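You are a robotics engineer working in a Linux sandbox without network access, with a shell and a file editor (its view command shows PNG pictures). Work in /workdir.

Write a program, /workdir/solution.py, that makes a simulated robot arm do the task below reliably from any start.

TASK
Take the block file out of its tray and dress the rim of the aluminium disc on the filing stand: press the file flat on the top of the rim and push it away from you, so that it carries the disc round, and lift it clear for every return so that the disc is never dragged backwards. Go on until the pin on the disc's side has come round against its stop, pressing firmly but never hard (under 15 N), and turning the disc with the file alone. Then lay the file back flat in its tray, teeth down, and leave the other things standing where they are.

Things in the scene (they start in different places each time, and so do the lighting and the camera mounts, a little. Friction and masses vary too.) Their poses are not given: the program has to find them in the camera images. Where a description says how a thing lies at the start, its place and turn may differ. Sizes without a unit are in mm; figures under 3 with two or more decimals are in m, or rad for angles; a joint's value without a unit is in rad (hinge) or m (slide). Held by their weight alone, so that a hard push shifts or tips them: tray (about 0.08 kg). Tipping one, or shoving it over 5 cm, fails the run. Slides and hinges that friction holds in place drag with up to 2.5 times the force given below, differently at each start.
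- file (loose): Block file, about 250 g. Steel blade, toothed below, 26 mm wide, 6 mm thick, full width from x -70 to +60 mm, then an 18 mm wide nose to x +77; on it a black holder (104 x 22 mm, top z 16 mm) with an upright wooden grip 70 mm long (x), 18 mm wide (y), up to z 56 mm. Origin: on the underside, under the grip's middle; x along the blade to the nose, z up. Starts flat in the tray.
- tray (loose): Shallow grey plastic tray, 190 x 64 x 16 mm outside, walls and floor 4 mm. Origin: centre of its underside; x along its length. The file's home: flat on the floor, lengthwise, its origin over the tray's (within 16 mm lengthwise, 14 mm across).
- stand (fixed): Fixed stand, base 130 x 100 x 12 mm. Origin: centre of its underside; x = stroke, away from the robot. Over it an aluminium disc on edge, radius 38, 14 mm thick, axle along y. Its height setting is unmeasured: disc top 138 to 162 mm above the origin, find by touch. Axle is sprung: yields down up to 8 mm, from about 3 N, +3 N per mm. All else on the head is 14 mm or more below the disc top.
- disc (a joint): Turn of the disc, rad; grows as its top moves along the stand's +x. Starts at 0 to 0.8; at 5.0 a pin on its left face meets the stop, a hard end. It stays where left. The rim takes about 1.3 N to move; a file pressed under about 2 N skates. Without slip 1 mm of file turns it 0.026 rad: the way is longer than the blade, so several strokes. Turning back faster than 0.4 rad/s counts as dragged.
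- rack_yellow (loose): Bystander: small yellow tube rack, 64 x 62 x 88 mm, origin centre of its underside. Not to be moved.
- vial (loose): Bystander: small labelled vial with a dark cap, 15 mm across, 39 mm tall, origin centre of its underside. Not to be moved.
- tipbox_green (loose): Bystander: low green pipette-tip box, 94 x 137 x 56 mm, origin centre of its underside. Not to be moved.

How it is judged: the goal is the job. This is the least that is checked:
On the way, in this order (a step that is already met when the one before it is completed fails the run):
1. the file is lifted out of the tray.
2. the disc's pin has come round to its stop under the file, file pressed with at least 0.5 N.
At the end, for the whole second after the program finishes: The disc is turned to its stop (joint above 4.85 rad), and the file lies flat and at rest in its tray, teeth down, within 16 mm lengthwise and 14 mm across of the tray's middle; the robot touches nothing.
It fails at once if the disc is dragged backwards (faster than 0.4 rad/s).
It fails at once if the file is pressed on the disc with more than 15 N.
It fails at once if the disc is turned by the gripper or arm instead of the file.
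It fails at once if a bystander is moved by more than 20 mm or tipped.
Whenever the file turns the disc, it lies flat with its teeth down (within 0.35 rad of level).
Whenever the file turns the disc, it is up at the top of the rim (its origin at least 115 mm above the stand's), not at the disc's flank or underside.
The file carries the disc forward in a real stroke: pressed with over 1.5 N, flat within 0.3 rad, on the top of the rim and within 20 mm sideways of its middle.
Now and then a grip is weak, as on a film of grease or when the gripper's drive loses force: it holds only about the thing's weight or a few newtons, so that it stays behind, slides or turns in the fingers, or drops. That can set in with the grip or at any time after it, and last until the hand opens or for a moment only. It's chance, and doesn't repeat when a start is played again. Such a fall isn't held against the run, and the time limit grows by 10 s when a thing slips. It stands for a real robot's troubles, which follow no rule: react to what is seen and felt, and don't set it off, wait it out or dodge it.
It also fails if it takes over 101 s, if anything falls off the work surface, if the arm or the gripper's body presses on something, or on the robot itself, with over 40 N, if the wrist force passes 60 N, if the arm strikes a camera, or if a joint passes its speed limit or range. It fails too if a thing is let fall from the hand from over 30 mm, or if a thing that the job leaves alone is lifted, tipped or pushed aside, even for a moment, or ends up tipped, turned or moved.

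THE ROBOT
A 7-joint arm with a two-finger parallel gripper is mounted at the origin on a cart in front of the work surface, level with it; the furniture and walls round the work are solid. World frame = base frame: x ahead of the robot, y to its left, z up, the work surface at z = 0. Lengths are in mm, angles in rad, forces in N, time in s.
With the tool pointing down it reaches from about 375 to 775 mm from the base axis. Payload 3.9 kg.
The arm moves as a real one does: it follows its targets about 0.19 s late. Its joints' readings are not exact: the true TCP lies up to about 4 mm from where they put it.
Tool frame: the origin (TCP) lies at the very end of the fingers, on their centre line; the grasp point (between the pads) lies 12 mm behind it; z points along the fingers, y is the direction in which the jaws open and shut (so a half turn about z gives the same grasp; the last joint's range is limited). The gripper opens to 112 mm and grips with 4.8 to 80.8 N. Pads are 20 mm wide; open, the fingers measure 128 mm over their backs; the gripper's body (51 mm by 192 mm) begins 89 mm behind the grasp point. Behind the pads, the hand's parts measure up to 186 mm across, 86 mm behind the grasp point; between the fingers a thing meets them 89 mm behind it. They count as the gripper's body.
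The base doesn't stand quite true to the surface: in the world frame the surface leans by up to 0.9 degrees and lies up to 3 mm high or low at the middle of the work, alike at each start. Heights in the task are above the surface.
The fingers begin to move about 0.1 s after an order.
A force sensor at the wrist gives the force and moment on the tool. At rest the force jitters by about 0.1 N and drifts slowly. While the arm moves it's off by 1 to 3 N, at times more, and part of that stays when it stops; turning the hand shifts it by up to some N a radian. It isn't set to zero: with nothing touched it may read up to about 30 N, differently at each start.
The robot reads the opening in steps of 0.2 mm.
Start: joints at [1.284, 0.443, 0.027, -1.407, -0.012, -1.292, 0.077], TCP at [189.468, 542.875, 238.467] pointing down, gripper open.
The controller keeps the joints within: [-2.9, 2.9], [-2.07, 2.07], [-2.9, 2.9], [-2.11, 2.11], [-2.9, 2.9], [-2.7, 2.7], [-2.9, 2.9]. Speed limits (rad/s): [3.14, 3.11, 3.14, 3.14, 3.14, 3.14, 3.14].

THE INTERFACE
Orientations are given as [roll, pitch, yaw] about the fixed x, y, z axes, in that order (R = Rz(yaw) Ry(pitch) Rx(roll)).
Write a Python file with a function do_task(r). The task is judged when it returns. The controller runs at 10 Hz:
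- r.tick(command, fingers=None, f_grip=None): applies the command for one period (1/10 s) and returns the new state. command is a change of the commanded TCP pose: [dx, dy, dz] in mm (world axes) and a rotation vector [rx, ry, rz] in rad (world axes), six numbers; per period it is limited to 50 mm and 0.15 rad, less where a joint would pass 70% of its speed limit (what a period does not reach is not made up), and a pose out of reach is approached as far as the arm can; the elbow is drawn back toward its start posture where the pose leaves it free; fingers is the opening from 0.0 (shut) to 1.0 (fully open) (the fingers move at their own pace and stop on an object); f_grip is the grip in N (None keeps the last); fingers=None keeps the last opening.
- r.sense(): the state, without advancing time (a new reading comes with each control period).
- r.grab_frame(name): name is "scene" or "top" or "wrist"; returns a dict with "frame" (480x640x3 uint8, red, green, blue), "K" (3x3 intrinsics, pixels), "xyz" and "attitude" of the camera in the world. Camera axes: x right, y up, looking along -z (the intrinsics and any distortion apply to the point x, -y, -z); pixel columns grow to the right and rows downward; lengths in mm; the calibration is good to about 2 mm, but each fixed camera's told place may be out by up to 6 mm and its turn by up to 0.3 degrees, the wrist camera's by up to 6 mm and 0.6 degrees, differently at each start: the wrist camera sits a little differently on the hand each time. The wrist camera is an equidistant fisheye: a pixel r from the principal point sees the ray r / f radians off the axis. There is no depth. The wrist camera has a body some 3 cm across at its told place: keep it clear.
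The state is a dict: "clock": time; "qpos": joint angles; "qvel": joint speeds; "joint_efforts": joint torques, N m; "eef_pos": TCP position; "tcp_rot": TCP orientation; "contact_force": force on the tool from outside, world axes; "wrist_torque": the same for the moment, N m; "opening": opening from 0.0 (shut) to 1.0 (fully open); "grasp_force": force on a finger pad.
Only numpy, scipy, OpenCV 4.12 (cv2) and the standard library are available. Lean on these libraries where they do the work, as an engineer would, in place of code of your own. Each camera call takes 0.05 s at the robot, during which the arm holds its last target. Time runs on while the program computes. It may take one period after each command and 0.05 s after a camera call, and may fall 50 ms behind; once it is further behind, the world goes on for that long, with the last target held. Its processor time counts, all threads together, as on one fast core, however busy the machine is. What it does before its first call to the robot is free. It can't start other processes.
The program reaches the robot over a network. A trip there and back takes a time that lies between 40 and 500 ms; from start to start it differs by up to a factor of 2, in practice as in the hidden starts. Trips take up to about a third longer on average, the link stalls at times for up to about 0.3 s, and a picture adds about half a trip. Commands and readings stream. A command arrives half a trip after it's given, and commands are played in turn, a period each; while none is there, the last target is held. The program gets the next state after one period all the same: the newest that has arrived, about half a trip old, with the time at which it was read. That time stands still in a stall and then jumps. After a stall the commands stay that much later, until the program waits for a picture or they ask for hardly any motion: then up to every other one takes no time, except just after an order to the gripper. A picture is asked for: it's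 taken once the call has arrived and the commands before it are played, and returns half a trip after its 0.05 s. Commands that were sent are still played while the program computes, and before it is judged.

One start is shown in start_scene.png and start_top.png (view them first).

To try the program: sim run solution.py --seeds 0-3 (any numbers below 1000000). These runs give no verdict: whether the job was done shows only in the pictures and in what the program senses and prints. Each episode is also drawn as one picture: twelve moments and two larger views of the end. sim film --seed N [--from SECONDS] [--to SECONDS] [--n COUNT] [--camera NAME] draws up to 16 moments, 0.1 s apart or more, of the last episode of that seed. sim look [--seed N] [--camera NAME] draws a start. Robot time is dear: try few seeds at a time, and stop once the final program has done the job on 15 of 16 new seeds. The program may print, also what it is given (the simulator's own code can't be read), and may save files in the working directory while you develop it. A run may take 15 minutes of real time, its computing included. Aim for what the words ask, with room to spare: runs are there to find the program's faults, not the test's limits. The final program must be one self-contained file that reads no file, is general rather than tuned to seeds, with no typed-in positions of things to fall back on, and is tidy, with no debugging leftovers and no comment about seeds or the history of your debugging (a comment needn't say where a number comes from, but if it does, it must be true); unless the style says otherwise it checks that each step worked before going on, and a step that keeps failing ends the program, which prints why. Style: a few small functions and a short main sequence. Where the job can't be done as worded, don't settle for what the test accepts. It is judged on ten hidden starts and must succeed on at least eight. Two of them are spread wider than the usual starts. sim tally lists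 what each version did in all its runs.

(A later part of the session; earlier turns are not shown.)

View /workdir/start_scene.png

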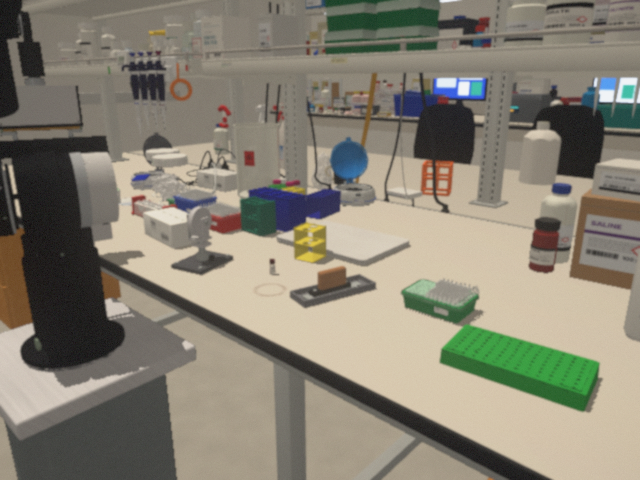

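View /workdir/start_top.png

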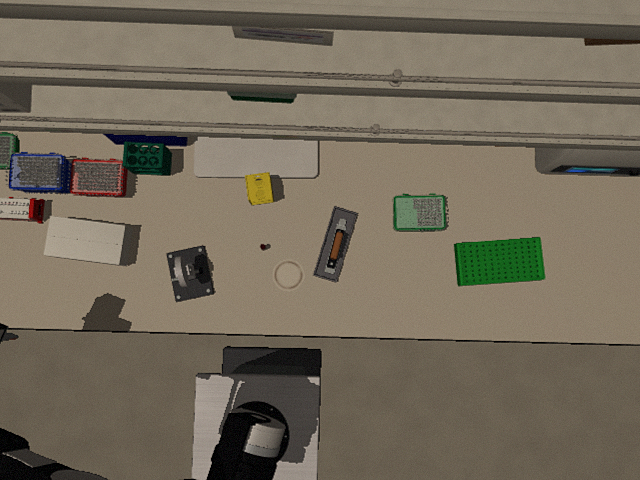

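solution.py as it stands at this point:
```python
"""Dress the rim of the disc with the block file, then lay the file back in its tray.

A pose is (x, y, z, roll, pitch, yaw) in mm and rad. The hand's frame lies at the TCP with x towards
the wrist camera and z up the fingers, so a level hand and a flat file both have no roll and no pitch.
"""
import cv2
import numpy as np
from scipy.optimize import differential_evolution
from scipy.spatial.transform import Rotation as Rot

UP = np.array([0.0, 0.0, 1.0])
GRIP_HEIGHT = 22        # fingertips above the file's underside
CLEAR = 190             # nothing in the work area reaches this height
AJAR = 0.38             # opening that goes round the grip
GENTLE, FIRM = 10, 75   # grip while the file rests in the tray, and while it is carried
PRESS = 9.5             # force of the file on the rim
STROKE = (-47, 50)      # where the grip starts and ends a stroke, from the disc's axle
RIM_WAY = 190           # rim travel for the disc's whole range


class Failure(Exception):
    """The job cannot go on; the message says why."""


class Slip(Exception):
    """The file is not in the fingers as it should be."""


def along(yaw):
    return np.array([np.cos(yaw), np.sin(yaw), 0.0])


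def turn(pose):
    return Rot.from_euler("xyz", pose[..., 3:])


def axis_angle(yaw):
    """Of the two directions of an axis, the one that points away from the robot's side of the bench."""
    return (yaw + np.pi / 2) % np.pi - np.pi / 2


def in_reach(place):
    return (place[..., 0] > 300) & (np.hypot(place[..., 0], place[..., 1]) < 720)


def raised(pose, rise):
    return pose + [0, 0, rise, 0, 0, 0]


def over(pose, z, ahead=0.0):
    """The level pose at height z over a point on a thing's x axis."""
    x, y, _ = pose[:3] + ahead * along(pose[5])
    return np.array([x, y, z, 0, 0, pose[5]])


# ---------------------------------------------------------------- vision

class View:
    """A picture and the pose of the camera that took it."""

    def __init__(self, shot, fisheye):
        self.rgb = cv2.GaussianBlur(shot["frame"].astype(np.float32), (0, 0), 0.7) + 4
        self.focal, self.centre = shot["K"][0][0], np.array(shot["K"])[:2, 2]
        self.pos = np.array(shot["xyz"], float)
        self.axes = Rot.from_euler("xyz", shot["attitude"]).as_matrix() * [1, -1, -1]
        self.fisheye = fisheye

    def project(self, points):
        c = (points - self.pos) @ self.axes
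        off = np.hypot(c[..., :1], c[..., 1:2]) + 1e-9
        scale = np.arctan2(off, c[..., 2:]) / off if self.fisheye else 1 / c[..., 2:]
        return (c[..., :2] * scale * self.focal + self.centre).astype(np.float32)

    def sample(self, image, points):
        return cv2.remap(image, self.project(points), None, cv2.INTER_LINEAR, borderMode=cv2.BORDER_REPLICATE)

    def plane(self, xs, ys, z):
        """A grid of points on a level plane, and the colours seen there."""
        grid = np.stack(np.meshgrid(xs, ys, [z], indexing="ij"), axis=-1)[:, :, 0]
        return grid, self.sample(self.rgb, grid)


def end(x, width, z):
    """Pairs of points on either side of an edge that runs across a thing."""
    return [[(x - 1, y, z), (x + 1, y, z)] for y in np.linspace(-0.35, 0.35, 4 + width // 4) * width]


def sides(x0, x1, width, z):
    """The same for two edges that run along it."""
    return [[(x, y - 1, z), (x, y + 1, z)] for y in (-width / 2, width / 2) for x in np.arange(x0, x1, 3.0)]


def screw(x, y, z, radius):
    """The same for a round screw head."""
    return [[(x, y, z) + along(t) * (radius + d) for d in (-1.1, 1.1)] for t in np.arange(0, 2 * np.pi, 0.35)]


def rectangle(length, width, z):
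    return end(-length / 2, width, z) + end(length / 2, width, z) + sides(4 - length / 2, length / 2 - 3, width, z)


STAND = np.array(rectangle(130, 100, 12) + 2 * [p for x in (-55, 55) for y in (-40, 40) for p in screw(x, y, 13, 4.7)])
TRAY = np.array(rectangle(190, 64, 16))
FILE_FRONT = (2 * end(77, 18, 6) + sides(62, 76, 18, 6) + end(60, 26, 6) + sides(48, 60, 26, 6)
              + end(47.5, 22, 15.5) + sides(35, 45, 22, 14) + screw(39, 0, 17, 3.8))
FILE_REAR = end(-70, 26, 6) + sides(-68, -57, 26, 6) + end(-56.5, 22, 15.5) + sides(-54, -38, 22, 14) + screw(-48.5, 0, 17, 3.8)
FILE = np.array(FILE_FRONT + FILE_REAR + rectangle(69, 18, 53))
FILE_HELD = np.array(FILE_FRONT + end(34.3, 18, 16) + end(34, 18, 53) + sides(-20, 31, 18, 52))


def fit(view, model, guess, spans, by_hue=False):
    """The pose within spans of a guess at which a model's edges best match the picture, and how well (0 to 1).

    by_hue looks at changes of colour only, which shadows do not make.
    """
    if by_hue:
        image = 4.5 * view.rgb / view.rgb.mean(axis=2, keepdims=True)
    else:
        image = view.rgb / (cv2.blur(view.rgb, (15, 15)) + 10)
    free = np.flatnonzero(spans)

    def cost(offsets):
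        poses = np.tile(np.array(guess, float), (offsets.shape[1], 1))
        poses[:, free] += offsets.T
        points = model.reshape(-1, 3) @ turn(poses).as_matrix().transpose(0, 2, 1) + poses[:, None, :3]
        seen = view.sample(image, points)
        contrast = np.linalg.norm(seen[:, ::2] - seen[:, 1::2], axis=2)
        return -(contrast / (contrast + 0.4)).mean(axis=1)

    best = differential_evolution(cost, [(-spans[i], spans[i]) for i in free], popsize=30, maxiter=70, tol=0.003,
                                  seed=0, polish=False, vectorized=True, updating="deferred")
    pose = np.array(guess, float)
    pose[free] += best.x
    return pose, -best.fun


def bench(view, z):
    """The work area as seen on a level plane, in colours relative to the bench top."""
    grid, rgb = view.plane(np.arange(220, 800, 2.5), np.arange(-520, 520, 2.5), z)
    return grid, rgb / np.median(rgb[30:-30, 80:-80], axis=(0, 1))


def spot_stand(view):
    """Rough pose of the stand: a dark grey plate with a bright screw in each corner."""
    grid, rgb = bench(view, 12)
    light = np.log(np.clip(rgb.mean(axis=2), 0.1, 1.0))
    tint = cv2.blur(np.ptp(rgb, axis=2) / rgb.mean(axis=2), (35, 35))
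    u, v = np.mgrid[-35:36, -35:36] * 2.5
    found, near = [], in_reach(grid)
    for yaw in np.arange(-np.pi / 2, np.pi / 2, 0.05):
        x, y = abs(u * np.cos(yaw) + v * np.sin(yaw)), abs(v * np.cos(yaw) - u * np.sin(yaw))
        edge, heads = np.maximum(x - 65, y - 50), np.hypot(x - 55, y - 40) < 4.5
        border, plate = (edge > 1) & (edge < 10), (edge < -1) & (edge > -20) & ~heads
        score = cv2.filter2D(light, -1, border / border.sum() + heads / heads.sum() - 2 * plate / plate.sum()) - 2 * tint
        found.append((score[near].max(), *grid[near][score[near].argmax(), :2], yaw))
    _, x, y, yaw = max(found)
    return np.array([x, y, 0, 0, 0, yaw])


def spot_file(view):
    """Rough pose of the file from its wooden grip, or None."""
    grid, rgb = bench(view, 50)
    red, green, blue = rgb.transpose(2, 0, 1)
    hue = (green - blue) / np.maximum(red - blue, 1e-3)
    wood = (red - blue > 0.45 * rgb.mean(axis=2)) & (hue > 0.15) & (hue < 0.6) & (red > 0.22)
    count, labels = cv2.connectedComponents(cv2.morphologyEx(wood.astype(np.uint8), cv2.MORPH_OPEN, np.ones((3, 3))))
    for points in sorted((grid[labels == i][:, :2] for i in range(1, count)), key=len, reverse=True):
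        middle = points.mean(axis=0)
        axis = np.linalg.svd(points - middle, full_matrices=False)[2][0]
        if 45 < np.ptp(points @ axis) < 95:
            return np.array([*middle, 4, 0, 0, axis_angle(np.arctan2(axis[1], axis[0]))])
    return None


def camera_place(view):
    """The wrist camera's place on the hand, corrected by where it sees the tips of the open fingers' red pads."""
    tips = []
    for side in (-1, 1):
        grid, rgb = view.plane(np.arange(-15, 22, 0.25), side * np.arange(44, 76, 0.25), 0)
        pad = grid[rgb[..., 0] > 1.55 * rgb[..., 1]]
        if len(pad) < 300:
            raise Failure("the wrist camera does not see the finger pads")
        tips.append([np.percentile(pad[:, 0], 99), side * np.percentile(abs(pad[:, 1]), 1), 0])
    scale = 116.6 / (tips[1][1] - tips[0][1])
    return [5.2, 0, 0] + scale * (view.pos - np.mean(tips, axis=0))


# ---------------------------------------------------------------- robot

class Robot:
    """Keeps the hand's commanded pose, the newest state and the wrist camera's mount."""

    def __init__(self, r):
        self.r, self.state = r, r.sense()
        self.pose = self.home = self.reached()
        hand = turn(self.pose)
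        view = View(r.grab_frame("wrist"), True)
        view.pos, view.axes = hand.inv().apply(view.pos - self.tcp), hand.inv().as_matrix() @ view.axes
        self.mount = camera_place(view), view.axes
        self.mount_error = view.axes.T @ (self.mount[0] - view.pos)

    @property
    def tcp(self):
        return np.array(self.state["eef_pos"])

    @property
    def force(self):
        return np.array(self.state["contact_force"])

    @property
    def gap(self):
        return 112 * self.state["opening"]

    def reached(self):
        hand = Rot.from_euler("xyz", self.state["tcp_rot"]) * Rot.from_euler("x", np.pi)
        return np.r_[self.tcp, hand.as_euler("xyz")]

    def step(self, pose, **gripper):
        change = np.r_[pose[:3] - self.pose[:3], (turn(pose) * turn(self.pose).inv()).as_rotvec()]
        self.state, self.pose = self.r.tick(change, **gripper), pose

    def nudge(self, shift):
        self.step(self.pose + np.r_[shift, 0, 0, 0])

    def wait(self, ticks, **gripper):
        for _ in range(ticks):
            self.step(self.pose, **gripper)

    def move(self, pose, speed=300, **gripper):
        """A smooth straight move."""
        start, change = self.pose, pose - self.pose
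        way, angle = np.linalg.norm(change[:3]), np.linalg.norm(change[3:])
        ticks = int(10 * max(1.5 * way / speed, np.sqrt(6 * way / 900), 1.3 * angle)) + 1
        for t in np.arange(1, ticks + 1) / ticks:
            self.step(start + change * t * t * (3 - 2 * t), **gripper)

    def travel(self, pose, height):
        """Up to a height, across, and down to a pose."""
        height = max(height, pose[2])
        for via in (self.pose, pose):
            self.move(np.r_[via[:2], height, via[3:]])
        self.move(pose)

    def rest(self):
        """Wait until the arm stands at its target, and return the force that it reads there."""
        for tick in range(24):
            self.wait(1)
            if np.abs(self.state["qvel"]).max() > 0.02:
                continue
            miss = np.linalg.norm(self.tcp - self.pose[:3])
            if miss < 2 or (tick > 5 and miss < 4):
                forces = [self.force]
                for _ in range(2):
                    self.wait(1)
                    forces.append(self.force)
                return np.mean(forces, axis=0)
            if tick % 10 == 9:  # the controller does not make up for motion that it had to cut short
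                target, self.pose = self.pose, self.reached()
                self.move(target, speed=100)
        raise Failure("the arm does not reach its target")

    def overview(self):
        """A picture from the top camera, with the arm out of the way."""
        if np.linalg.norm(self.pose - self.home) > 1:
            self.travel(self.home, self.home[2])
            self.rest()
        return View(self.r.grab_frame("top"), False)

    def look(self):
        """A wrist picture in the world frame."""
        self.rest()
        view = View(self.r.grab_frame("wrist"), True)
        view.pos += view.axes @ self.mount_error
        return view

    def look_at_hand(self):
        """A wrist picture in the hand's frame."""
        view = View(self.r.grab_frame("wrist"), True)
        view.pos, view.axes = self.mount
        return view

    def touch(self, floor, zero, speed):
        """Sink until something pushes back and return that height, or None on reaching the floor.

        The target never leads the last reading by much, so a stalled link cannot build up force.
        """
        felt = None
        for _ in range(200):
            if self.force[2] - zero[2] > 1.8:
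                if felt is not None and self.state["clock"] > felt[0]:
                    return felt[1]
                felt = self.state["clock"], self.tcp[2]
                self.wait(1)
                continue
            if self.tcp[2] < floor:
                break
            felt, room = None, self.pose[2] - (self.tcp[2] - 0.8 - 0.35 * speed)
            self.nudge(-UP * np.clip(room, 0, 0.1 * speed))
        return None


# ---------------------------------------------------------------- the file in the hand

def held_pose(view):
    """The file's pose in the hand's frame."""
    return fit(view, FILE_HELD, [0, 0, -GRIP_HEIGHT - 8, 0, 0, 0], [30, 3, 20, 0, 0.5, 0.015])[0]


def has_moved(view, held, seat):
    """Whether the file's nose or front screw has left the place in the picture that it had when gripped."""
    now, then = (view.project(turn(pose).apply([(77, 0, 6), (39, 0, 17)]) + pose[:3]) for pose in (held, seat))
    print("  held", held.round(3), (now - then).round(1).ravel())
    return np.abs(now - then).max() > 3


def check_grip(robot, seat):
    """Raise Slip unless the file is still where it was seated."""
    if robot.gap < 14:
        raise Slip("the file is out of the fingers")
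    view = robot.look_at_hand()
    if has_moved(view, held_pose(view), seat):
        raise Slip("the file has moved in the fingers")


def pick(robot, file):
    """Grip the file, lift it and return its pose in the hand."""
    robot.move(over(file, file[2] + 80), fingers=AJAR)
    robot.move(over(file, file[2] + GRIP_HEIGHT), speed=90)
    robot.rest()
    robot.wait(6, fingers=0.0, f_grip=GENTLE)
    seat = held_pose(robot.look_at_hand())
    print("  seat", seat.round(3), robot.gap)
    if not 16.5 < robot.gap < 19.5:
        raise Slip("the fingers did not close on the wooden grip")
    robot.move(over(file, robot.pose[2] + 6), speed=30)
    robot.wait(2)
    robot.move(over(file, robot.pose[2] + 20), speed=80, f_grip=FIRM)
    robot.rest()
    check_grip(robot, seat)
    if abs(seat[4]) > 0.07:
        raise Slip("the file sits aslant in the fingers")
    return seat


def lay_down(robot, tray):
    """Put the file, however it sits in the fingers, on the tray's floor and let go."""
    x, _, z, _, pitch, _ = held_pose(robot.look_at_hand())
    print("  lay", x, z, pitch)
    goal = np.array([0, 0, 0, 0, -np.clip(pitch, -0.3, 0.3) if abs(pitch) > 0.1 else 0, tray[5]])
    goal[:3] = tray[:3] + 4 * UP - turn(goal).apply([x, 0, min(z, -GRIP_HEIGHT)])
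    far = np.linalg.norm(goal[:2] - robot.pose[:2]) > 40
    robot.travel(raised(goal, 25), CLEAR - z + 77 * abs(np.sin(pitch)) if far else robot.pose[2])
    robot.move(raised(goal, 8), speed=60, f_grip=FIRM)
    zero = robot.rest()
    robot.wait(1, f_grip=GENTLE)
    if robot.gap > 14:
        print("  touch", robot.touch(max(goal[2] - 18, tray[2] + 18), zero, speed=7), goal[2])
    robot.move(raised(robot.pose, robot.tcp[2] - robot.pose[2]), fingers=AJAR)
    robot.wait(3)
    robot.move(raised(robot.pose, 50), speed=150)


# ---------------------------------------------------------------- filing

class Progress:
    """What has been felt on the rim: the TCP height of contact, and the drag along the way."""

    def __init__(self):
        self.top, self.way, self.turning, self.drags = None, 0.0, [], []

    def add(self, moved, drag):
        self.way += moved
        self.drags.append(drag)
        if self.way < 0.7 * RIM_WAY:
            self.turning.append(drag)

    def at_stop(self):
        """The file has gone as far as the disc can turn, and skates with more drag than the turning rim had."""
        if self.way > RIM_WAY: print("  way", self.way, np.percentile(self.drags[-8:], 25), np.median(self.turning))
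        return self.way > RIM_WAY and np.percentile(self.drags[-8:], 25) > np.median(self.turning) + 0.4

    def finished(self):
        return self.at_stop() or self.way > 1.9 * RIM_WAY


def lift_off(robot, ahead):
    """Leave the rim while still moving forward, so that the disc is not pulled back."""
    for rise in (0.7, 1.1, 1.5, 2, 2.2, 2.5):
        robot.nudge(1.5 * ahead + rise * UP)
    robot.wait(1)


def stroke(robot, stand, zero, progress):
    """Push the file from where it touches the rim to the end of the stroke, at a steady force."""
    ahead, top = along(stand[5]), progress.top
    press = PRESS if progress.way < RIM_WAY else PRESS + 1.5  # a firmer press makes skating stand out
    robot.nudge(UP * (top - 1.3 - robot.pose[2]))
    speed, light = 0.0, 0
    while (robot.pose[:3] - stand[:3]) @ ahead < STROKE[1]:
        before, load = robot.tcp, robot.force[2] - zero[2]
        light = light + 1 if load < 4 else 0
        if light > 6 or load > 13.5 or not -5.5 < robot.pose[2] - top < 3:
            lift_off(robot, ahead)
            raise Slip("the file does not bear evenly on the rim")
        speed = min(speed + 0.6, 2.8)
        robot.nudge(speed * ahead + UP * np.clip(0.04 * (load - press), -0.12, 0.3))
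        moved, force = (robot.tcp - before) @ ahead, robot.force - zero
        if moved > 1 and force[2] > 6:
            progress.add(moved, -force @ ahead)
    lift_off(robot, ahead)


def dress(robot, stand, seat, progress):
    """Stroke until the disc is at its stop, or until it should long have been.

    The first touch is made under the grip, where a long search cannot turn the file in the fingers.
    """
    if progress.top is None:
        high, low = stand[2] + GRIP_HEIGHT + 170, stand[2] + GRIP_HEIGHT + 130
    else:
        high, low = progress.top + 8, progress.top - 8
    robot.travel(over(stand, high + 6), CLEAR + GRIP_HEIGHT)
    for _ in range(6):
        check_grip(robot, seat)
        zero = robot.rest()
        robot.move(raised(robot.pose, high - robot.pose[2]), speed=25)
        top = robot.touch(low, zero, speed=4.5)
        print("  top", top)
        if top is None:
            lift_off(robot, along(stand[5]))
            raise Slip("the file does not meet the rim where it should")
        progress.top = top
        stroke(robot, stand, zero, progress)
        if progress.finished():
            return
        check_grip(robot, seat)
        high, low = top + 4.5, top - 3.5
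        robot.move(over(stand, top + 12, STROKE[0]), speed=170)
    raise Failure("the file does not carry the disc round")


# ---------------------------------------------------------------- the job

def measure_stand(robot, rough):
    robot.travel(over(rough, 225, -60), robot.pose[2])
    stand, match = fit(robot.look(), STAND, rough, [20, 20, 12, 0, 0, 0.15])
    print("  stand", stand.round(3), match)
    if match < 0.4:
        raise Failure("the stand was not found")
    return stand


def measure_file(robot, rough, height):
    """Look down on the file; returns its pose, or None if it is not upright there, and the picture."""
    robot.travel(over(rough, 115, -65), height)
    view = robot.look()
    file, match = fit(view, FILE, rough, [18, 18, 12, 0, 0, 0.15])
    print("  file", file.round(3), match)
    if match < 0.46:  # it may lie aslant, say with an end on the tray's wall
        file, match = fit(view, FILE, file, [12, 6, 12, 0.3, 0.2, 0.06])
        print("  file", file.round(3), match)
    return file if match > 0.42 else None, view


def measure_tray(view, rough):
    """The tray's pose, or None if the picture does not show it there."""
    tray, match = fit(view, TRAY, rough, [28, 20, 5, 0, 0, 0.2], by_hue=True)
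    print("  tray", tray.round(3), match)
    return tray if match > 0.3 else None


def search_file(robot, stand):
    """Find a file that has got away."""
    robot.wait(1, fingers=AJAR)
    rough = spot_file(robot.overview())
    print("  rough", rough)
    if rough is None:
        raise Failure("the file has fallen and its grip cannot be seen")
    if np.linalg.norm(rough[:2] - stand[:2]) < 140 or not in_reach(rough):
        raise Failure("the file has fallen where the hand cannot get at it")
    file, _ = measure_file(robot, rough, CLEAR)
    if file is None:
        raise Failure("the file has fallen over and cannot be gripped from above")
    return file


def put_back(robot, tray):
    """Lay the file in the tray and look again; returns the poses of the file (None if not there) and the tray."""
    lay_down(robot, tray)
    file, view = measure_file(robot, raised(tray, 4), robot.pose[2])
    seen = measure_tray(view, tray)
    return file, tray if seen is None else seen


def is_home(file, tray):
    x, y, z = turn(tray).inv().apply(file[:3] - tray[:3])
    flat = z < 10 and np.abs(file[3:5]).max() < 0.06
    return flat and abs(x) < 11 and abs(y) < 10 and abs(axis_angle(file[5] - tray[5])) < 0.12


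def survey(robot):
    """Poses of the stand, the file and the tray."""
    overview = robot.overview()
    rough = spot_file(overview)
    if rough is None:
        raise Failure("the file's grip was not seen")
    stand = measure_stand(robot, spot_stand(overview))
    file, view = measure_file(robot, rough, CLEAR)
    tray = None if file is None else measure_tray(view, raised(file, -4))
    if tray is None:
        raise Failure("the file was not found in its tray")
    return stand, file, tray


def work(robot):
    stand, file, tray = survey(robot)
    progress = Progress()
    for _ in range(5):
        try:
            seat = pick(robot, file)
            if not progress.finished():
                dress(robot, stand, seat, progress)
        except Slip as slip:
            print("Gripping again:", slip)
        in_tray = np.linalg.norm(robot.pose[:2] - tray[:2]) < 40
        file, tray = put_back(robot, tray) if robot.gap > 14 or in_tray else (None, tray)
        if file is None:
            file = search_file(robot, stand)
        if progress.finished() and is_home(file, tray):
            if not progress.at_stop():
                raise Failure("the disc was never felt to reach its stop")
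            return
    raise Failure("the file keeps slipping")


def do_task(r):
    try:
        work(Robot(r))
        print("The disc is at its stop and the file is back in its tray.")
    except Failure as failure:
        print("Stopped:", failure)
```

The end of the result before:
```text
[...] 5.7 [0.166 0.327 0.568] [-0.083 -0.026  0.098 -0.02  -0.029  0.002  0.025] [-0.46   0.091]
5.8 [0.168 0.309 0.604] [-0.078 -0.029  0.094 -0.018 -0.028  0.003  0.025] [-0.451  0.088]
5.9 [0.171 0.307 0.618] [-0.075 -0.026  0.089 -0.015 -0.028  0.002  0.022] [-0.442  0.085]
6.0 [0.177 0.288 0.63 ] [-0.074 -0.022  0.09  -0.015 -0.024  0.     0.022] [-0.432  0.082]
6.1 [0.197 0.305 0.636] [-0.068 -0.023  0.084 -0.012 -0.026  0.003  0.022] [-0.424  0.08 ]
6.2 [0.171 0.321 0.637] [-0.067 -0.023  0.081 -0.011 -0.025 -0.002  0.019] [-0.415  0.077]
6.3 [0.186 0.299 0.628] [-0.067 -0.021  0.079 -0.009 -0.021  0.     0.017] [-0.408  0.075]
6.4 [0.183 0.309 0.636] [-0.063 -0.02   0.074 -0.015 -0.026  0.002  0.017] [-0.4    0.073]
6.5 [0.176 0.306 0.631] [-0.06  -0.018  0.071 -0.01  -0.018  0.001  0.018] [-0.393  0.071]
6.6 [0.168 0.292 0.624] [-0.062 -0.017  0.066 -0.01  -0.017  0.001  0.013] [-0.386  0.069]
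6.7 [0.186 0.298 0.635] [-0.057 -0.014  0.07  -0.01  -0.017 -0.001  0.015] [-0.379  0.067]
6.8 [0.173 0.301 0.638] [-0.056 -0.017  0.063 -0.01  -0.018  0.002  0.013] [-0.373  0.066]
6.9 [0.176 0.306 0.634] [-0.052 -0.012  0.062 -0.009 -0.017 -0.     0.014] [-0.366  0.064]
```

```bash
cd /workdir; cat > e4.py <<'E'
exec(open('ed.py').read())
between("        for tick in range(24):","            if tick % 10",'''        for tick in range(30):
            before = self.tcp
            self.wait(1)
            if np.linalg.norm(self.tcp - before) < 0.8 and np.linalg.norm(self.tcp - self.pose[:3]) < 2.5:
                forces = [self.force]
                for _ in range(2):
                    self.wait(1)
                    forces.append(self.force)
                return np.mean(forces, axis=0)
''')
rep("range(30)","range(40)");rep("tick % 10 == 9:","tick % 15 == 14:")
save()
E
python3 e4.py; cat solution.py harness.py inject.py > dev.py; sim run dev.py --seeds 4-7 | grep -v -e held -e seat
```

```text
seed 4: ran (82.93 s, 2.51 s of it while the program computed)
  peaks (forces smoothed over 0.04 s; joint_speed as a share of its limit): {'wrist_N': 17.51, 'joint_speed': 0.18}
  printed:
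      stand [ 443.291 -117.051   -0.734    0.       0.      -0.375] 0.6105283498764038
      file [421.166 260.013   1.209   0.      0.     -0.121] 0.5545110106468201
      tray [427.576 256.83   -3.257   0.      0.     -0.143] 0.49479007720947266
    INJECT ('low', 1, 7) 16.75
    Gripping again: the file is out of the fingers
      rough [421.7872807  260.33991228   4.           0.           0.          -0.13252948]
      file [425.165 263.955   1.355   0.      0.     -0.121] 0.5438425540924072
      top 166.03517005396134
      top 165.6713135402984
      top 165.7202389557088
      way 205.84558426774348 5.467216591625858 2.210152908888524
      lay -0.3226550555827279 -22.372696140101233 -0.00027293093475383445
      touch 23.23736983144858 23.115403000127653
      file [428.386 258.155   1.262   0.      0.     -0.139] 0.5502316951751709
      tray [427.84  256.901  -2.928   0.      0.     -0.141] 0.4953998923301697
      way 205.84558426774348 5.467216591625858 2.210152908888524
      way 205.84558426774348 5.467216591625858 2.210152908888524
    The disc is at its stop and the file is back in its tray.
    key 42853 t 81.5667
    SUM peak press 11.9, most backward speed in contact -0.3 mm/s
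seed 5: ran (77.68 s, 2.63 s of it while the program computed)
  peaks (forces smoothed over 0.04 s; joint_speed as a share of its limit): {'wrist_N': 13.65, 'joint_speed': 0.16}
  printed:
      stand [439.408 132.171  -2.365   0.      0.      0.185] 0.672950029373169
      file [ 471.001 -109.262    4.828    0.       0.      -0.274] 0.5380376577377319
      tray [ 462.826 -110.725    0.173    0.       0.      -0.263] 0.414196252822876
    INJECT ('low', 4, 7) 13.9833
    Gripping again: the file is out of the fingers
      rough [ 467.20052083 -106.97916667    4.            0.            0.           -0.28725344]
      file [ 469.147 -104.115    4.269    0.       0.      -0.277] 0.5365620851516724
      top 163.04143875315822
      top 162.54479096683087
      top 162.58883813948722
      way 206.48015729034051 4.330453068224311 2.657927200383456
      lay 0.2012381967362198 -20.57165893029616 -0.0023147902800653153
      touch 25.295897078656854 26.17278464691502
      file [ 463.625 -110.993    4.675    0.       0.      -0.268] 0.5743877291679382
      tray [ 462.772 -110.758    0.044    0.       0.      -0.263] 0.4169051945209503
      way 206.48015729034051 4.330453068224311 2.657927200383456
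      way 206.48015729034051 4.330453068224311 2.657927200383456
    The disc is at its stop and the file is back in its tray.
    key 17239 t 76.3333
    SUM peak press 11.3, most backward speed in contact -0.4 mm/s
seed 6: ran (94.43 s, 3.8 s of it while the program computed)
  peaks (forces smoothed over 0.04 s; joint_speed as a share of its limit): {'wrist_N': 14.93, 'joint_speed': 0.27}
  printed:
      stand [ 472.963 -106.803   -0.428    0.       0.      -0.041] 0.6657464504241943
      file [474.817  98.266   3.356   0.      0.     -0.133] 0.575905978679657
      tray [466.71   95.435  -0.349   0.      0.     -0.087] 0.5214404463768005
      top 182.23993841073565
    INJECT ('press', 4, 3) 24.2083
    Gripping again: the file does not bear evenly on the rim
      lay -28.147480072053774 -14.050669234862227 0.4459081574848659
      touch 31.290383602413943 32.98644928869668
      file [484.7    92.716  11.641   0.      0.     -0.068] 0.38382044434547424
      file [495.7    92.757   9.421   0.016  -0.078  -0.082] 0.5762258172035217
      tray [466.698  95.59   -0.318   0.      0.     -0.088] 0.5029721856117249
    Gripping again: the file sits aslant in the fingers
      lay 0.9109828842656764 -17.088726808260418 -0.07630681660966282
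      touch 28.76474383487343 25.682047006983634
      file [464.746  95.777   3.841   0.      0.     -0.087] 0.572932243347168
      tray [466.944  95.467  -0.502   0.      0.     -0.087] 0.5230889320373535
      top 181.69964174090563
      top 181.36639874936355
      top 181.3622578522469
      way 219.31907218201178 5.205969306063161 2.1390238643958144
      lay -0.3974172615038285 -19.683881057658184 0.02009751072549848
      touch 25.456740981373002 25.497703218042517
      file [467.546  95.776   3.975   0.      0.     -0.084] 0.5707646012306213
      tray [466.853  95.431  -0.447   0.      0.     -0.088] 0.5231001377105713
      way 219.31907218201178 5.205969306063161 2.1390238643958144
      way 219.31907218201178 5.205969306063161 2.1390238643958144
    The disc is at its stop and the file is back in its tray.
    key 25018 t 93.0833
    SUM peak press 13.5, most backward speed in contact -0.3 mm/s
seed 7: ran (41.01 s, 1.56 s of it while the program computed)
  peaks (forces smoothed over 0.04 s; joint_speed as a share of its limit): {'wrist_N': 8.02, 'joint_speed': 0.19}
  printed:
      stand [ 529.608 -144.006   -0.645    0.       0.      -0.326] 0.6195417046546936
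      file [448.215  39.01    3.218   0.      0.     -0.184] 0.5677905678749084
      tray [445.38   36.849  -1.003   0.      0.     -0.188] 0.5314595699310303
      top 174.05211944461095
    INJECT ('press', 62, 2) 32.325
      top 174.57791050616734
    Gripping again: the file does not bear evenly on the rim
      rough None
    Stopped: the file has fallen and its grip cannot be seen
    key 41983 t 39.6583
    SUM peak press 11.0, most backward speed in contact -0.0 mm/s
seed 4 drawn, picture: /workdir/pics/film_63_4.png
seed 5 drawn, picture: /workdir/pics/film_63_5.png
seed 6 drawn, picture: /workdir/pics/film_63_6.png
seed 7 drawn, picture: /workdir/pics/film_63_7.png
4 run
```

```bash
cd /workdir; cat > e5.py <<'E'
exec(open('ed.py').read())
import re
between("    far = np.linalg","    robot.move(raised(robot.pose, robot.tcp[2]",'''    if not robot.is_over(tray):
        robot.travel(raised(goal, 45), CLEAR - z + 77 * abs(np.sin(pitch)))
    if robot.holding:
        robot.travel(raised(goal, 8), robot.pose[2])
        zero = robot.rest()
        robot.wait(1, f_grip=GENTLE)
        robot.touch(max(goal[2] - 18, tray[2] + 18), zero, speed=7)
''')
rep('''    def reached(self)''','''    @property
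    def holding(self):
        return self.gap > 14

    def is_over(self, thing):
        return np.linalg.norm(self.pose[:2] - thing[:2]) < 45

    def reached(self)''')
rep("    if robot.gap < 14:","    if not robot.holding:")
rep("        in_tray = np.linalg.norm(robot.pose[:2] - tray[:2]) < 40\n","")
rep("robot.gap > 14 or in_tray","robot.holding or robot.is_over(tray)")
rep("PRESS = 9.5  ","PRESS = 9.0  ");rep("top - 1.3 -","top - 1.1 -")
rep('''    def touch(self, floor, zero, speed):
        """Sink until something pushes back and return that height, or None on reaching the floor.
''','''    def touch(self, floor, zero, speed):
        """Sink until two readings running show a push, and return that height, or None on reaching the floor.
''')
rep('''def pick(robot, file):
    """Grip the file, lift it and return its pose in the hand."""''','''def pick(robot, file):
    """Grip the file, lift it and return its pose in the hand.

    The grip is tightened only once the file is clear: a hard squeeze levers it against the tray's floor.
    """''')
s=re.sub(r'\n *(if self.way > RIM_WAY: )?print\("  .*','',s)
save()
E
python3 e5.py; cat >> harness.py <<'E'
        print('END',{k:np.round(v,3).tolist() for k,v in NOTE.items()})
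NOTE={}
_home=is_home
def is_home(f,t):
    NOTE['file_in_tray']=turn(t).inv().apply(f[:3]-t[:3]).round(1); return _home(f,t)
_stop=Progress.at_stop
def _st(s):
    if s.way>RIM_WAY: NOTE['way,turning,skating']=np.round([s.way,np.median(s.turning),np.percentile(s.drags[-8:],25)],1)
    return _stop(s)
Progress.at_stop=_st
_fit=fit
def fit(v,m,*a,**k):
    p,q=_fit(v,m,*a,**k); n={id(STAND):'mS',id(FILE):'mF',id(TRAY):'mT',id(FILE_HELD):'mH'}[id(m)]; NOTE[n]=round(min(NOTE.get(n,1),q),2); return p,q
_hm=has_moved
def has_moved(view,held,seat):
    a,b=(view.project(turn(p).apply([(77,0,6),(39,0,17)])+p[:3]) for p in (held,seat)); NOTE['px']=round(max(NOTE.get('px',0),float(np.abs(a-b).max())),1); return _hm(view,held,seat)
E
cat solution.py; cat solution.py harness.py > dev.py; sim run dev.py --seeds 200-207 | grep -v -e drawn -e printed
```

```text
"""Dress the rim of the disc with the block file, then lay the file back in its tray.

A pose is (x, y, z, roll, pitch, yaw) in mm and rad. The hand's frame lies at the TCP with x towards
the wrist camera and z up the fingers, so a level hand and a flat file both have no roll and no pitch.
"""
import cv2
import numpy as np
from scipy.optimize import differential_evolution
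from scipy.spatial.transform import Rotation as Rot

UP = np.array([0.0, 0.0, 1.0])
GRIP_HEIGHT = 22        # fingertips above the file's underside
CLEAR = 190             # nothing in the work area reaches this height
AJAR = 0.38             # opening that goes round the grip
GENTLE, FIRM = 10, 75   # grip while the file rests in the tray, and while it is carried
PRESS = 9.0             # force of the file on the rim
STROKE = (-47, 50)      # where the grip starts and ends a stroke, from the disc's axle
RIM_WAY = 190           # rim travel for the disc's whole range


class Failure(Exception):
    """The job cannot go on; the message says why."""


class Slip(Exception):
    """The file is not in the fingers as it should be."""


def along(yaw):
    return np.array([np.cos(yaw), np.sin(yaw), 0.0])


def turn(pose):
    return Rot.from_euler("xyz", pose[..., 3:])


def axis_angle(yaw):
    """Of the two directions of an axis, the one that points away from the robot's side of the bench."""
    return (yaw + np.pi / 2) % np.pi - np.pi / 2


def in_reach(place):
    return (place[..., 0] > 300) & (np.hypot(place[..., 0], place[..., 1]) < 720)


def raised(pose, rise):
    return pose + [0, 0, rise, 0, 0, 0]


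def over(pose, z, ahead=0.0):
    """The level pose at height z over a point on a thing's x axis."""
    x, y, _ = pose[:3] + ahead * along(pose[5])
    return np.array([x, y, z, 0, 0, pose[5]])


# ---------------------------------------------------------------- vision

class View:
    """A picture and the pose of the camera that took it."""

    def __init__(self, shot, fisheye):
        self.rgb = cv2.GaussianBlur(shot["frame"].astype(np.float32), (0, 0), 0.7) + 4
        self.focal, self.centre = shot["K"][0][0], np.array(shot["K"])[:2, 2]
        self.pos = np.array(shot["xyz"], float)
        self.axes = Rot.from_euler("xyz", shot["attitude"]).as_matrix() * [1, -1, -1]
        self.fisheye = fisheye

    def project(self, points):
        c = (points - self.pos) @ self.axes
        off = np.hypot(c[..., :1], c[..., 1:2]) + 1e-9
        scale = np.arctan2(off, c[..., 2:]) / off if self.fisheye else 1 / c[..., 2:]
        return (c[..., :2] * scale * self.focal + self.centre).astype(np.float32)

    def sample(self, image, points):
        return cv2.remap(image, self.project(points), None, cv2.INTER_LINEAR, borderMode=cv2.BORDER_REPLICATE)

    def plane(self, xs, ys, z):
        """A grid of points on a level plane, and the colours seen there."""
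        grid = np.stack(np.meshgrid(xs, ys, [z], indexing="ij"), axis=-1)[:, :, 0]
        return grid, self.sample(self.rgb, grid)


def end(x, width, z):
    """Pairs of points on either side of an edge that runs across a thing."""
    return [[(x - 1, y, z), (x + 1, y, z)] for y in np.linspace(-0.35, 0.35, 4 + width // 4) * width]


def sides(x0, x1, width, z):
    """The same for two edges that run along it."""
    return [[(x, y - 1, z), (x, y + 1, z)] for y in (-width / 2, width / 2) for x in np.arange(x0, x1, 3.0)]


def screw(x, y, z, radius):
    """The same for a round screw head."""
    return [[(x, y, z) + along(t) * (radius + d) for d in (-1.1, 1.1)] for t in np.arange(0, 2 * np.pi, 0.35)]


def rectangle(length, width, z):
    return end(-length / 2, width, z) + end(length / 2, width, z) + sides(4 - length / 2, length / 2 - 3, width, z)


STAND = np.array(rectangle(130, 100, 12) + 2 * [p for x in (-55, 55) for y in (-40, 40) for p in screw(x, y, 13, 4.7)])
TRAY = np.array(rectangle(190, 64, 16))
FILE_FRONT = (2 * end(77, 18, 6) + sides(62, 76, 18, 6) + end(60, 26, 6) + sides(48, 60, 26, 6)
              + end(47.5, 22, 15.5) + sides(35, 45, 22, 14) + screw(39, 0, 17, 3.8))
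FILE_REAR = end(-70, 26, 6) + sides(-68, -57, 26, 6) + end(-56.5, 22, 15.5) + sides(-54, -38, 22, 14) + screw(-48.5, 0, 17, 3.8)
FILE = np.array(FILE_FRONT + FILE_REAR + rectangle(69, 18, 53))
FILE_HELD = np.array(FILE_FRONT + end(34.3, 18, 16) + end(34, 18, 53) + sides(-20, 31, 18, 52))


def fit(view, model, guess, spans, by_hue=False):
    """The pose within spans of a guess at which a model's edges best match the picture, and how well (0 to 1).

    by_hue looks at changes of colour only, which shadows do not make.
    """
    if by_hue:
        image = 4.5 * view.rgb / view.rgb.mean(axis=2, keepdims=True)
    else:
        image = view.rgb / (cv2.blur(view.rgb, (15, 15)) + 10)
    free = np.flatnonzero(spans)

    def cost(offsets):
        poses = np.tile(np.array(guess, float), (offsets.shape[1], 1))
        poses[:, free] += offsets.T
        points = model.reshape(-1, 3) @ turn(poses).as_matrix().transpose(0, 2, 1) + poses[:, None, :3]
        seen = view.sample(image, points)
        contrast = np.linalg.norm(seen[:, ::2] - seen[:, 1::2], axis=2)
        return -(contrast / (contrast + 0.4)).mean(axis=1)

    best = differential_evolution(cost, [(-spans[i], spans[i]) for i in free], popsize=30, maxiter=70, tol=0.003,
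                                  seed=0, polish=False, vectorized=True, updating="deferred")
    pose = np.array(guess, float)
    pose[free] += best.x
    return pose, -best.fun


def bench(view, z):
    """The work area as seen on a level plane, in colours relative to the bench top."""
    grid, rgb = view.plane(np.arange(220, 800, 2.5), np.arange(-520, 520, 2.5), z)
    return grid, rgb / np.median(rgb[30:-30, 80:-80], axis=(0, 1))


def spot_stand(view):
    """Rough pose of the stand: a dark grey plate with a bright screw in each corner."""
    grid, rgb = bench(view, 12)
    light = np.log(np.clip(rgb.mean(axis=2), 0.1, 1.0))
    tint = cv2.blur(np.ptp(rgb, axis=2) / rgb.mean(axis=2), (35, 35))
    u, v = np.mgrid[-35:36, -35:36] * 2.5
    found, near = [], in_reach(grid)
    for yaw in np.arange(-np.pi / 2, np.pi / 2, 0.05):
        x, y = abs(u * np.cos(yaw) + v * np.sin(yaw)), abs(v * np.cos(yaw) - u * np.sin(yaw))
        edge, heads = np.maximum(x - 65, y - 50), np.hypot(x - 55, y - 40) < 4.5
        border, plate = (edge > 1) & (edge < 10), (edge < -1) & (edge > -20) & ~heads
        score = cv2.filter2D(light, -1, border / border.sum() + heads / heads.sum() - 2 * plate / plate.sum()) - 2 * tint
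        found.append((score[near].max(), *grid[near][score[near].argmax(), :2], yaw))
    _, x, y, yaw = max(found)
    return np.array([x, y, 0, 0, 0, yaw])


def spot_file(view):
    """Rough pose of the file from its wooden grip, or None."""
    grid, rgb = bench(view, 50)
    red, green, blue = rgb.transpose(2, 0, 1)
    hue = (green - blue) / np.maximum(red - blue, 1e-3)
    wood = (red - blue > 0.45 * rgb.mean(axis=2)) & (hue > 0.15) & (hue < 0.6) & (red > 0.22)
    count, labels = cv2.connectedComponents(cv2.morphologyEx(wood.astype(np.uint8), cv2.MORPH_OPEN, np.ones((3, 3))))
    for points in sorted((grid[labels == i][:, :2] for i in range(1, count)), key=len, reverse=True):
        middle = points.mean(axis=0)
        axis = np.linalg.svd(points - middle, full_matrices=False)[2][0]
        if 45 < np.ptp(points @ axis) < 95:
            return np.array([*middle, 4, 0, 0, axis_angle(np.arctan2(axis[1], axis[0]))])
    return None


def camera_place(view):
    """The wrist camera's place on the hand, corrected by where it sees the tips of the open fingers' red pads."""
    tips = []
    for side in (-1, 1):
        grid, rgb = view.plane(np.arange(-15, 22, 0.25), side * np.arange(44, 76, 0.25), 0)
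        pad = grid[rgb[..., 0] > 1.55 * rgb[..., 1]]
        if len(pad) < 300:
            raise Failure("the wrist camera does not see the finger pads")
        tips.append([np.percentile(pad[:, 0], 99), side * np.percentile(abs(pad[:, 1]), 1), 0])
    scale = 116.6 / (tips[1][1] - tips[0][1])
    return [5.2, 0, 0] + scale * (view.pos - np.mean(tips, axis=0))


# ---------------------------------------------------------------- robot

class Robot:
    """Keeps the hand's commanded pose, the newest state and the wrist camera's mount."""

    def __init__(self, r):
        self.r, self.state = r, r.sense()
        self.pose = self.home = self.reached()
        hand = turn(self.pose)
        view = View(r.grab_frame("wrist"), True)
        view.pos, view.axes = hand.inv().apply(view.pos - self.tcp), hand.inv().as_matrix() @ view.axes
        self.mount = camera_place(view), view.axes
        self.mount_error = view.axes.T @ (self.mount[0] - view.pos)

    @property
    def tcp(self):
        return np.array(self.state["eef_pos"])

    @property
    def force(self):
        return np.array(self.state["contact_force"])

    @property
    def gap(self):
        return 112 * self.state["opening"]

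    @property
    def holding(self):
        return self.gap > 14

    def is_over(self, thing):
        return np.linalg.norm(self.pose[:2] - thing[:2]) < 45

    def reached(self):
        hand = Rot.from_euler("xyz", self.state["tcp_rot"]) * Rot.from_euler("x", np.pi)
        return np.r_[self.tcp, hand.as_euler("xyz")]

    def step(self, pose, **gripper):
        change = np.r_[pose[:3] - self.pose[:3], (turn(pose) * turn(self.pose).inv()).as_rotvec()]
        self.state, self.pose = self.r.tick(change, **gripper), pose

    def nudge(self, shift):
        self.step(self.pose + np.r_[shift, 0, 0, 0])

    def wait(self, ticks, **gripper):
        for _ in range(ticks):
            self.step(self.pose, **gripper)

    def move(self, pose, speed=300, **gripper):
        """A smooth straight move."""
        start, change = self.pose, pose - self.pose
        way, angle = np.linalg.norm(change[:3]), np.linalg.norm(change[3:])
        ticks = int(10 * max(1.5 * way / speed, np.sqrt(6 * way / 900), 1.3 * angle)) + 1
        for t in np.arange(1, ticks + 1) / ticks:
            self.step(start + change * t * t * (3 - 2 * t), **gripper)

    def travel(self, pose, height):
        """Up to a height, across, and down to a pose."""
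        height = max(height, pose[2])
        for via in (self.pose, pose):
            self.move(np.r_[via[:2], height, via[3:]])
        self.move(pose)

    def rest(self):
        """Wait until the arm stands at its target, and return the force that it reads there."""
        for tick in range(40):
            before = self.tcp
            self.wait(1)
            if np.linalg.norm(self.tcp - before) < 0.8 and np.linalg.norm(self.tcp - self.pose[:3]) < 2.5:
                forces = [self.force]
                for _ in range(2):
                    self.wait(1)
                    forces.append(self.force)
                return np.mean(forces, axis=0)
            if tick % 15 == 14:  # the controller does not make up for motion that it had to cut short
                target, self.pose = self.pose, self.reached()
                self.move(target, speed=100)
        raise Failure("the arm does not reach its target")

    def overview(self):
        """A picture from the top camera, with the arm out of the way."""
        if np.linalg.norm(self.pose - self.home) > 1:
            self.travel(self.home, self.home[2])
            self.rest()
        return View(self.r.grab_frame("top"), False)

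    def look(self):
        """A wrist picture in the world frame."""
        self.rest()
        view = View(self.r.grab_frame("wrist"), True)
        view.pos += view.axes @ self.mount_error
        return view

    def look_at_hand(self):
        """A wrist picture in the hand's frame."""
        view = View(self.r.grab_frame("wrist"), True)
        view.pos, view.axes = self.mount
        return view

    def touch(self, floor, zero, speed):
        """Sink until two readings running show a push, and return that height, or None on reaching the floor.

        The target never leads the last reading by much, so a stalled link cannot build up force.
        """
        felt = None
        for _ in range(200):
            if self.force[2] - zero[2] > 1.8:
                if felt is not None and self.state["clock"] > felt[0]:
                    return felt[1]
                felt = self.state["clock"], self.tcp[2]
                self.wait(1)
                continue
            if self.tcp[2] < floor:
                break
            felt, room = None, self.pose[2] - (self.tcp[2] - 0.8 - 0.35 * speed)
            self.nudge(-UP * np.clip(room, 0, 0.1 * speed))
        return None


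# ---------------------------------------------------------------- the file in the hand

def held_pose(view):
    """The file's pose in the hand's frame."""
    return fit(view, FILE_HELD, [0, 0, -GRIP_HEIGHT - 8, 0, 0, 0], [30, 3, 20, 0, 0.5, 0.015])[0]


def has_moved(view, held, seat):
    """Whether the file's nose or front screw has left the place in the picture that it had when gripped."""
    now, then = (view.project(turn(pose).apply([(77, 0, 6), (39, 0, 17)]) + pose[:3]) for pose in (held, seat))
    return np.abs(now - then).max() > 3


def check_grip(robot, seat):
    """Raise Slip unless the file is still where it was seated."""
    if not robot.holding:
        raise Slip("the file is out of the fingers")
    view = robot.look_at_hand()
    if has_moved(view, held_pose(view), seat):
        raise Slip("the file has moved in the fingers")


def pick(robot, file):
    """Grip the file, lift it and return its pose in the hand.

    The grip is tightened only once the file is clear: a hard squeeze levers it against the tray's floor.
    """
    robot.move(over(file, file[2] + 80), fingers=AJAR)
    robot.move(over(file, file[2] + GRIP_HEIGHT), speed=90)
    robot.rest()
    robot.wait(6, fingers=0.0, f_grip=GENTLE)
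    seat = held_pose(robot.look_at_hand())
    if not 16.5 < robot.gap < 19.5:
        raise Slip("the fingers did not close on the wooden grip")
    robot.move(over(file, robot.pose[2] + 6), speed=30)
    robot.wait(2)
    robot.move(over(file, robot.pose[2] + 20), speed=80, f_grip=FIRM)
    robot.rest()
    check_grip(robot, seat)
    if abs(seat[4]) > 0.07:
        raise Slip("the file sits aslant in the fingers")
    return seat


def lay_down(robot, tray):
    """Put the file, however it sits in the fingers, on the tray's floor and let go."""
    x, _, z, _, pitch, _ = held_pose(robot.look_at_hand())
    goal = np.array([0, 0, 0, 0, -np.clip(pitch, -0.3, 0.3) if abs(pitch) > 0.1 else 0, tray[5]])
    goal[:3] = tray[:3] + 4 * UP - turn(goal).apply([x, 0, min(z, -GRIP_HEIGHT)])
    if not robot.is_over(tray):
        robot.travel(raised(goal, 45), CLEAR - z + 77 * abs(np.sin(pitch)))
    if robot.holding:
        robot.travel(raised(goal, 8), robot.pose[2])
        zero = robot.rest()
        robot.wait(1, f_grip=GENTLE)
        robot.touch(max(goal[2] - 18, tray[2] + 18), zero, speed=7)
    robot.move(raised(robot.pose, robot.tcp[2] - robot.pose[2]), fingers=AJAR)
    robot.wait(3)
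    robot.move(raised(robot.pose, 50), speed=150)


# ---------------------------------------------------------------- filing

class Progress:
    """What has been felt on the rim: the TCP height of contact, and the drag along the way."""

    def __init__(self):
        self.top, self.way, self.turning, self.drags = None, 0.0, [], []

    def add(self, moved, drag):
        self.way += moved
        self.drags.append(drag)
        if self.way < 0.7 * RIM_WAY:
            self.turning.append(drag)

    def at_stop(self):
        """The file has gone as far as the disc can turn, and skates with more drag than the turning rim had."""
        return self.way > RIM_WAY and np.percentile(self.drags[-8:], 25) > np.median(self.turning) + 0.4

    def finished(self):
        return self.at_stop() or self.way > 1.9 * RIM_WAY


def lift_off(robot, ahead):
    """Leave the rim while still moving forward, so that the disc is not pulled back."""
    for rise in (0.7, 1.1, 1.5, 2, 2.2, 2.5):
        robot.nudge(1.5 * ahead + rise * UP)
    robot.wait(1)


def stroke(robot, stand, zero, progress):
    """Push the file from where it touches the rim to the end of the stroke, at a steady force."""
    ahead, top = along(stand[5]), progress.top
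    press = PRESS if progress.way < RIM_WAY else PRESS + 1.5  # a firmer press makes skating stand out
    robot.nudge(UP * (top - 1.1 - robot.pose[2]))
    speed, light = 0.0, 0
    while (robot.pose[:3] - stand[:3]) @ ahead < STROKE[1]:
        before, load = robot.tcp, robot.force[2] - zero[2]
        light = light + 1 if load < 4 else 0
        if light > 6 or load > 13.5 or not -5.5 < robot.pose[2] - top < 3:
            lift_off(robot, ahead)
            raise Slip("the file does not bear evenly on the rim")
        speed = min(speed + 0.6, 2.8)
        robot.nudge(speed * ahead + UP * np.clip(0.04 * (load - press), -0.12, 0.3))
        moved, force = (robot.tcp - before) @ ahead, robot.force - zero
        if moved > 1 and force[2] > 6:
            progress.add(moved, -force @ ahead)
    lift_off(robot, ahead)


def dress(robot, stand, seat, progress):
    """Stroke until the disc is at its stop, or until it should long have been.

    The first touch is made under the grip, where a long search cannot turn the file in the fingers.
    """
    if progress.top is None:
        high, low = stand[2] + GRIP_HEIGHT + 170, stand[2] + GRIP_HEIGHT + 130
    else:
        high, low = progress.top + 8, progress.top - 8
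    robot.travel(over(stand, high + 6), CLEAR + GRIP_HEIGHT)
    for _ in range(6):
        check_grip(robot, seat)
        zero = robot.rest()
        robot.move(raised(robot.pose, high - robot.pose[2]), speed=25)
        top = robot.touch(low, zero, speed=4.5)
        if top is None:
            lift_off(robot, along(stand[5]))
            raise Slip("the file does not meet the rim where it should")
        progress.top = top
        stroke(robot, stand, zero, progress)
        if progress.finished():
            return
        check_grip(robot, seat)
        high, low = top + 4.5, top - 3.5
        robot.move(over(stand, top + 12, STROKE[0]), speed=170)
    raise Failure("the file does not carry the disc round")


# ---------------------------------------------------------------- the job

def measure_stand(robot, rough):
    robot.travel(over(rough, 225, -60), robot.pose[2])
    stand, match = fit(robot.look(), STAND, rough, [20, 20, 12, 0, 0, 0.15])
    if match < 0.4:
        raise Failure("the stand was not found")
    return stand


def measure_file(robot, rough, height):
    """Look down on the file; returns its pose, or None if it is not upright there, and the picture."""
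    robot.travel(over(rough, 115, -65), height)
    view = robot.look()
    file, match = fit(view, FILE, rough, [18, 18, 12, 0, 0, 0.15])
    if match < 0.46:  # it may lie aslant, say with an end on the tray's wall
        file, match = fit(view, FILE, file, [12, 6, 12, 0.3, 0.2, 0.06])
    return file if match > 0.42 else None, view


def measure_tray(view, rough):
    """The tray's pose, or None if the picture does not show it there."""
    tray, match = fit(view, TRAY, rough, [28, 20, 5, 0, 0, 0.2], by_hue=True)
    return tray if match > 0.3 else None


def search_file(robot, stand):
    """Find a file that has got away."""
    robot.wait(1, fingers=AJAR)
    rough = spot_file(robot.overview())
    if rough is None:
        raise Failure("the file has fallen and its grip cannot be seen")
    if np.linalg.norm(rough[:2] - stand[:2]) < 140 or not in_reach(rough):
        raise Failure("the file has fallen where the hand cannot get at it")
    file, _ = measure_file(robot, rough, CLEAR)
    if file is None:
        raise Failure("the file has fallen over and cannot be gripped from above")
    return file


def put_back(robot, tray):
    """Lay the file in the tray and look again; returns the poses of the file (None if not there) and the tray."""
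    lay_down(robot, tray)
    file, view = measure_file(robot, raised(tray, 4), robot.pose[2])
    seen = measure_tray(view, tray)
    return file, tray if seen is None else seen


def is_home(file, tray):
    x, y, z = turn(tray).inv().apply(file[:3] - tray[:3])
    flat = z < 10 and np.abs(file[3:5]).max() < 0.06
    return flat and abs(x) < 11 and abs(y) < 10 and abs(axis_angle(file[5] - tray[5])) < 0.12


def survey(robot):
    """Poses of the stand, the file and the tray."""
    overview = robot.overview()
    rough = spot_file(overview)
    if rough is None:
        raise Failure("the file's grip was not seen")
    stand = measure_stand(robot, spot_stand(overview))
    file, view = measure_file(robot, rough, CLEAR)
    tray = None if file is None else measure_tray(view, raised(file, -4))
    if tray is None:
        raise Failure("the file was not found in its tray")
    return stand, file, tray


def work(robot):
    stand, file, tray = survey(robot)
    progress = Progress()
    for _ in range(5):
        try:
            seat = pick(robot, file)
            if not progress.finished():
                dress(robot, stand, seat, progress)
        except Slip as slip:
            print("Gripping again:", slip)
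        file, tray = put_back(robot, tray) if robot.holding or robot.is_over(tray) else (None, tray)
        if file is None:
            file = search_file(robot, stand)
        if progress.finished() and is_home(file, tray):
            if not progress.at_stop():
                raise Failure("the disc was never felt to reach its stop")
            return
    raise Failure("the file keeps slipping")


def do_task(r):
    try:
        work(Robot(r))
        print("The disc is at its stop and the file is back in its tray.")
    except Failure as failure:
        print("Stopped:", failure)
seed 200: ran (66.28 s, 2.42 s of it while the program computed)
  peaks (forces smoothed over 0.04 s; joint_speed as a share of its limit): {'wrist_N': 15.54, 'joint_speed': 0.23}
    The disc is at its stop and the file is back in its tray.
    key 35914 t 64.8917
    SUM peak press 10.5, most backward speed in contact -0.3 mm/s
    END {'mS': 0.62, 'mF': 0.56, 'mT': 0.47, 'mH': 0.56, 'px': 1.1, 'way,turning,skating': [274.4, 2.5, 5.4], 'file_in_tray': [0.7, 2.1, 3.5]}
seed 201: stopped at 32.82 s: the arm or the gripper's body pressed on something with over 40 N (arm wrist1 on shelf_r0_c4) (32.82 s, 1.19 s of it while the program computed)
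  peaks (forces smoothed over 0.04 s; joint_speed as a share of its limit): {'wrist_N': 7.32, 'joint_speed': 0.22}
seed 202: ran (54.56 s, 2.0 s of it while the program computed)
  peaks (forces smoothed over 0.04 s; joint_speed as a share of its limit): {'wrist_N': 17.28, 'joint_speed': 0.25}
    The disc is at its stop and the file is back in its tray.
    key 42459 t 53.2
    SUM peak press 10.2, most backward speed in contact -0.3 mm/s
    END {'mS': 0.59, 'mF': 0.54, 'mT': 0.54, 'mH': 0.53, 'px': 2.1, 'way,turning,skating': [206.6, 2.9, 5.7], 'file_in_tray': [-0.4, 0.6, 3.7]}
seed 203: ran (58.03 s, 1.88 s of it while the program computed)
  peaks (forces smoothed over 0.04 s; joint_speed as a share of its limit): {'wrist_N': 16.87, 'joint_speed': 0.37}
    The disc is at its stop and the file is back in its tray.
    key 11822 t 56.6917
    SUM peak press 10.2, most backward speed in contact -0.4 mm/s
    END {'mS': 0.56, 'mF': 0.54, 'mT': 0.47, 'mH': 0.48, 'px': 0.8, 'way,turning,skating': [205.9, 2.0, 5.7], 'file_in_tray': [0.2, 0.9, 5.0]}
seed 204: ran (71.31 s, 2.67 s of it while the program computed)
  peaks (forces smoothed over 0.04 s; joint_speed as a share of its limit): {'wrist_N': 32.12, 'joint_speed': 0.28}
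    Gripping again: the file has moved in the fingers
    The disc is at its stop and the file is back in its tray.
    key 13005 t 69.95
    SUM peak press 11.0, most backward speed in contact -0.3 mm/s
    END {'mS': 0.65, 'mF': 0.55, 'mT': 0.49, 'mH': 0.49, 'px': 7.2, 'way,turning,skating': [213.3, 2.3, 5.7], 'file_in_tray': [-0.4, 1.5, 5.1]}
seed 205: stopped at 31.48 s: the arm or the gripper's body pressed on something with over 40 N (arm wrist1 on shelf_r0_c4) (31.48 s, 1.43 s of it while the program computed)
  peaks (forces smoothed over 0.04 s; joint_speed as a share of its limit): {'wrist_N': 8.11, 'joint_speed': 0.22}
seed 206: ran (54.39 s, 2.21 s of it while the program computed)
  peaks (forces smoothed over 0.04 s; joint_speed as a share of its limit): {'wrist_N': 17.16, 'joint_speed': 0.26}
    The disc is at its stop and the file is back in its tray.
    key 28024 t 53.0417
    SUM peak press 10.0, most backward speed in contact -0.6 mm/s
    END {'mS': 0.56, 'mF': 0.5, 'mT': 0.45, 'mH': 0.41, 'px': 1.6, 'way,turning,skating': [196.2, 2.6, 5.7], 'file_in_tray': [-1.0, 1.8, 4.1]}
seed 207: ran (55.32 s, 1.99 s of it while the program computed)
  peaks (forces smoothed over 0.04 s; joint_speed as a share of its limit): {'wrist_N': 14.58, 'joint_speed': 0.27}
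    The disc is at its stop and the file is back in its tray.
    key 7617 t 53.9667
    SUM peak press 10.4, most backward speed in contact -0.2 mm/s
    END {'mS': 0.62, 'mF': 0.59, 'mT': 0.52, 'mH': 0.51, 'px': 1.2, 'way,turning,skating': [207.5, 2.7, 4.4], 'file_in_tray': [0.7, 0.9, 4.1]}
8 run
```

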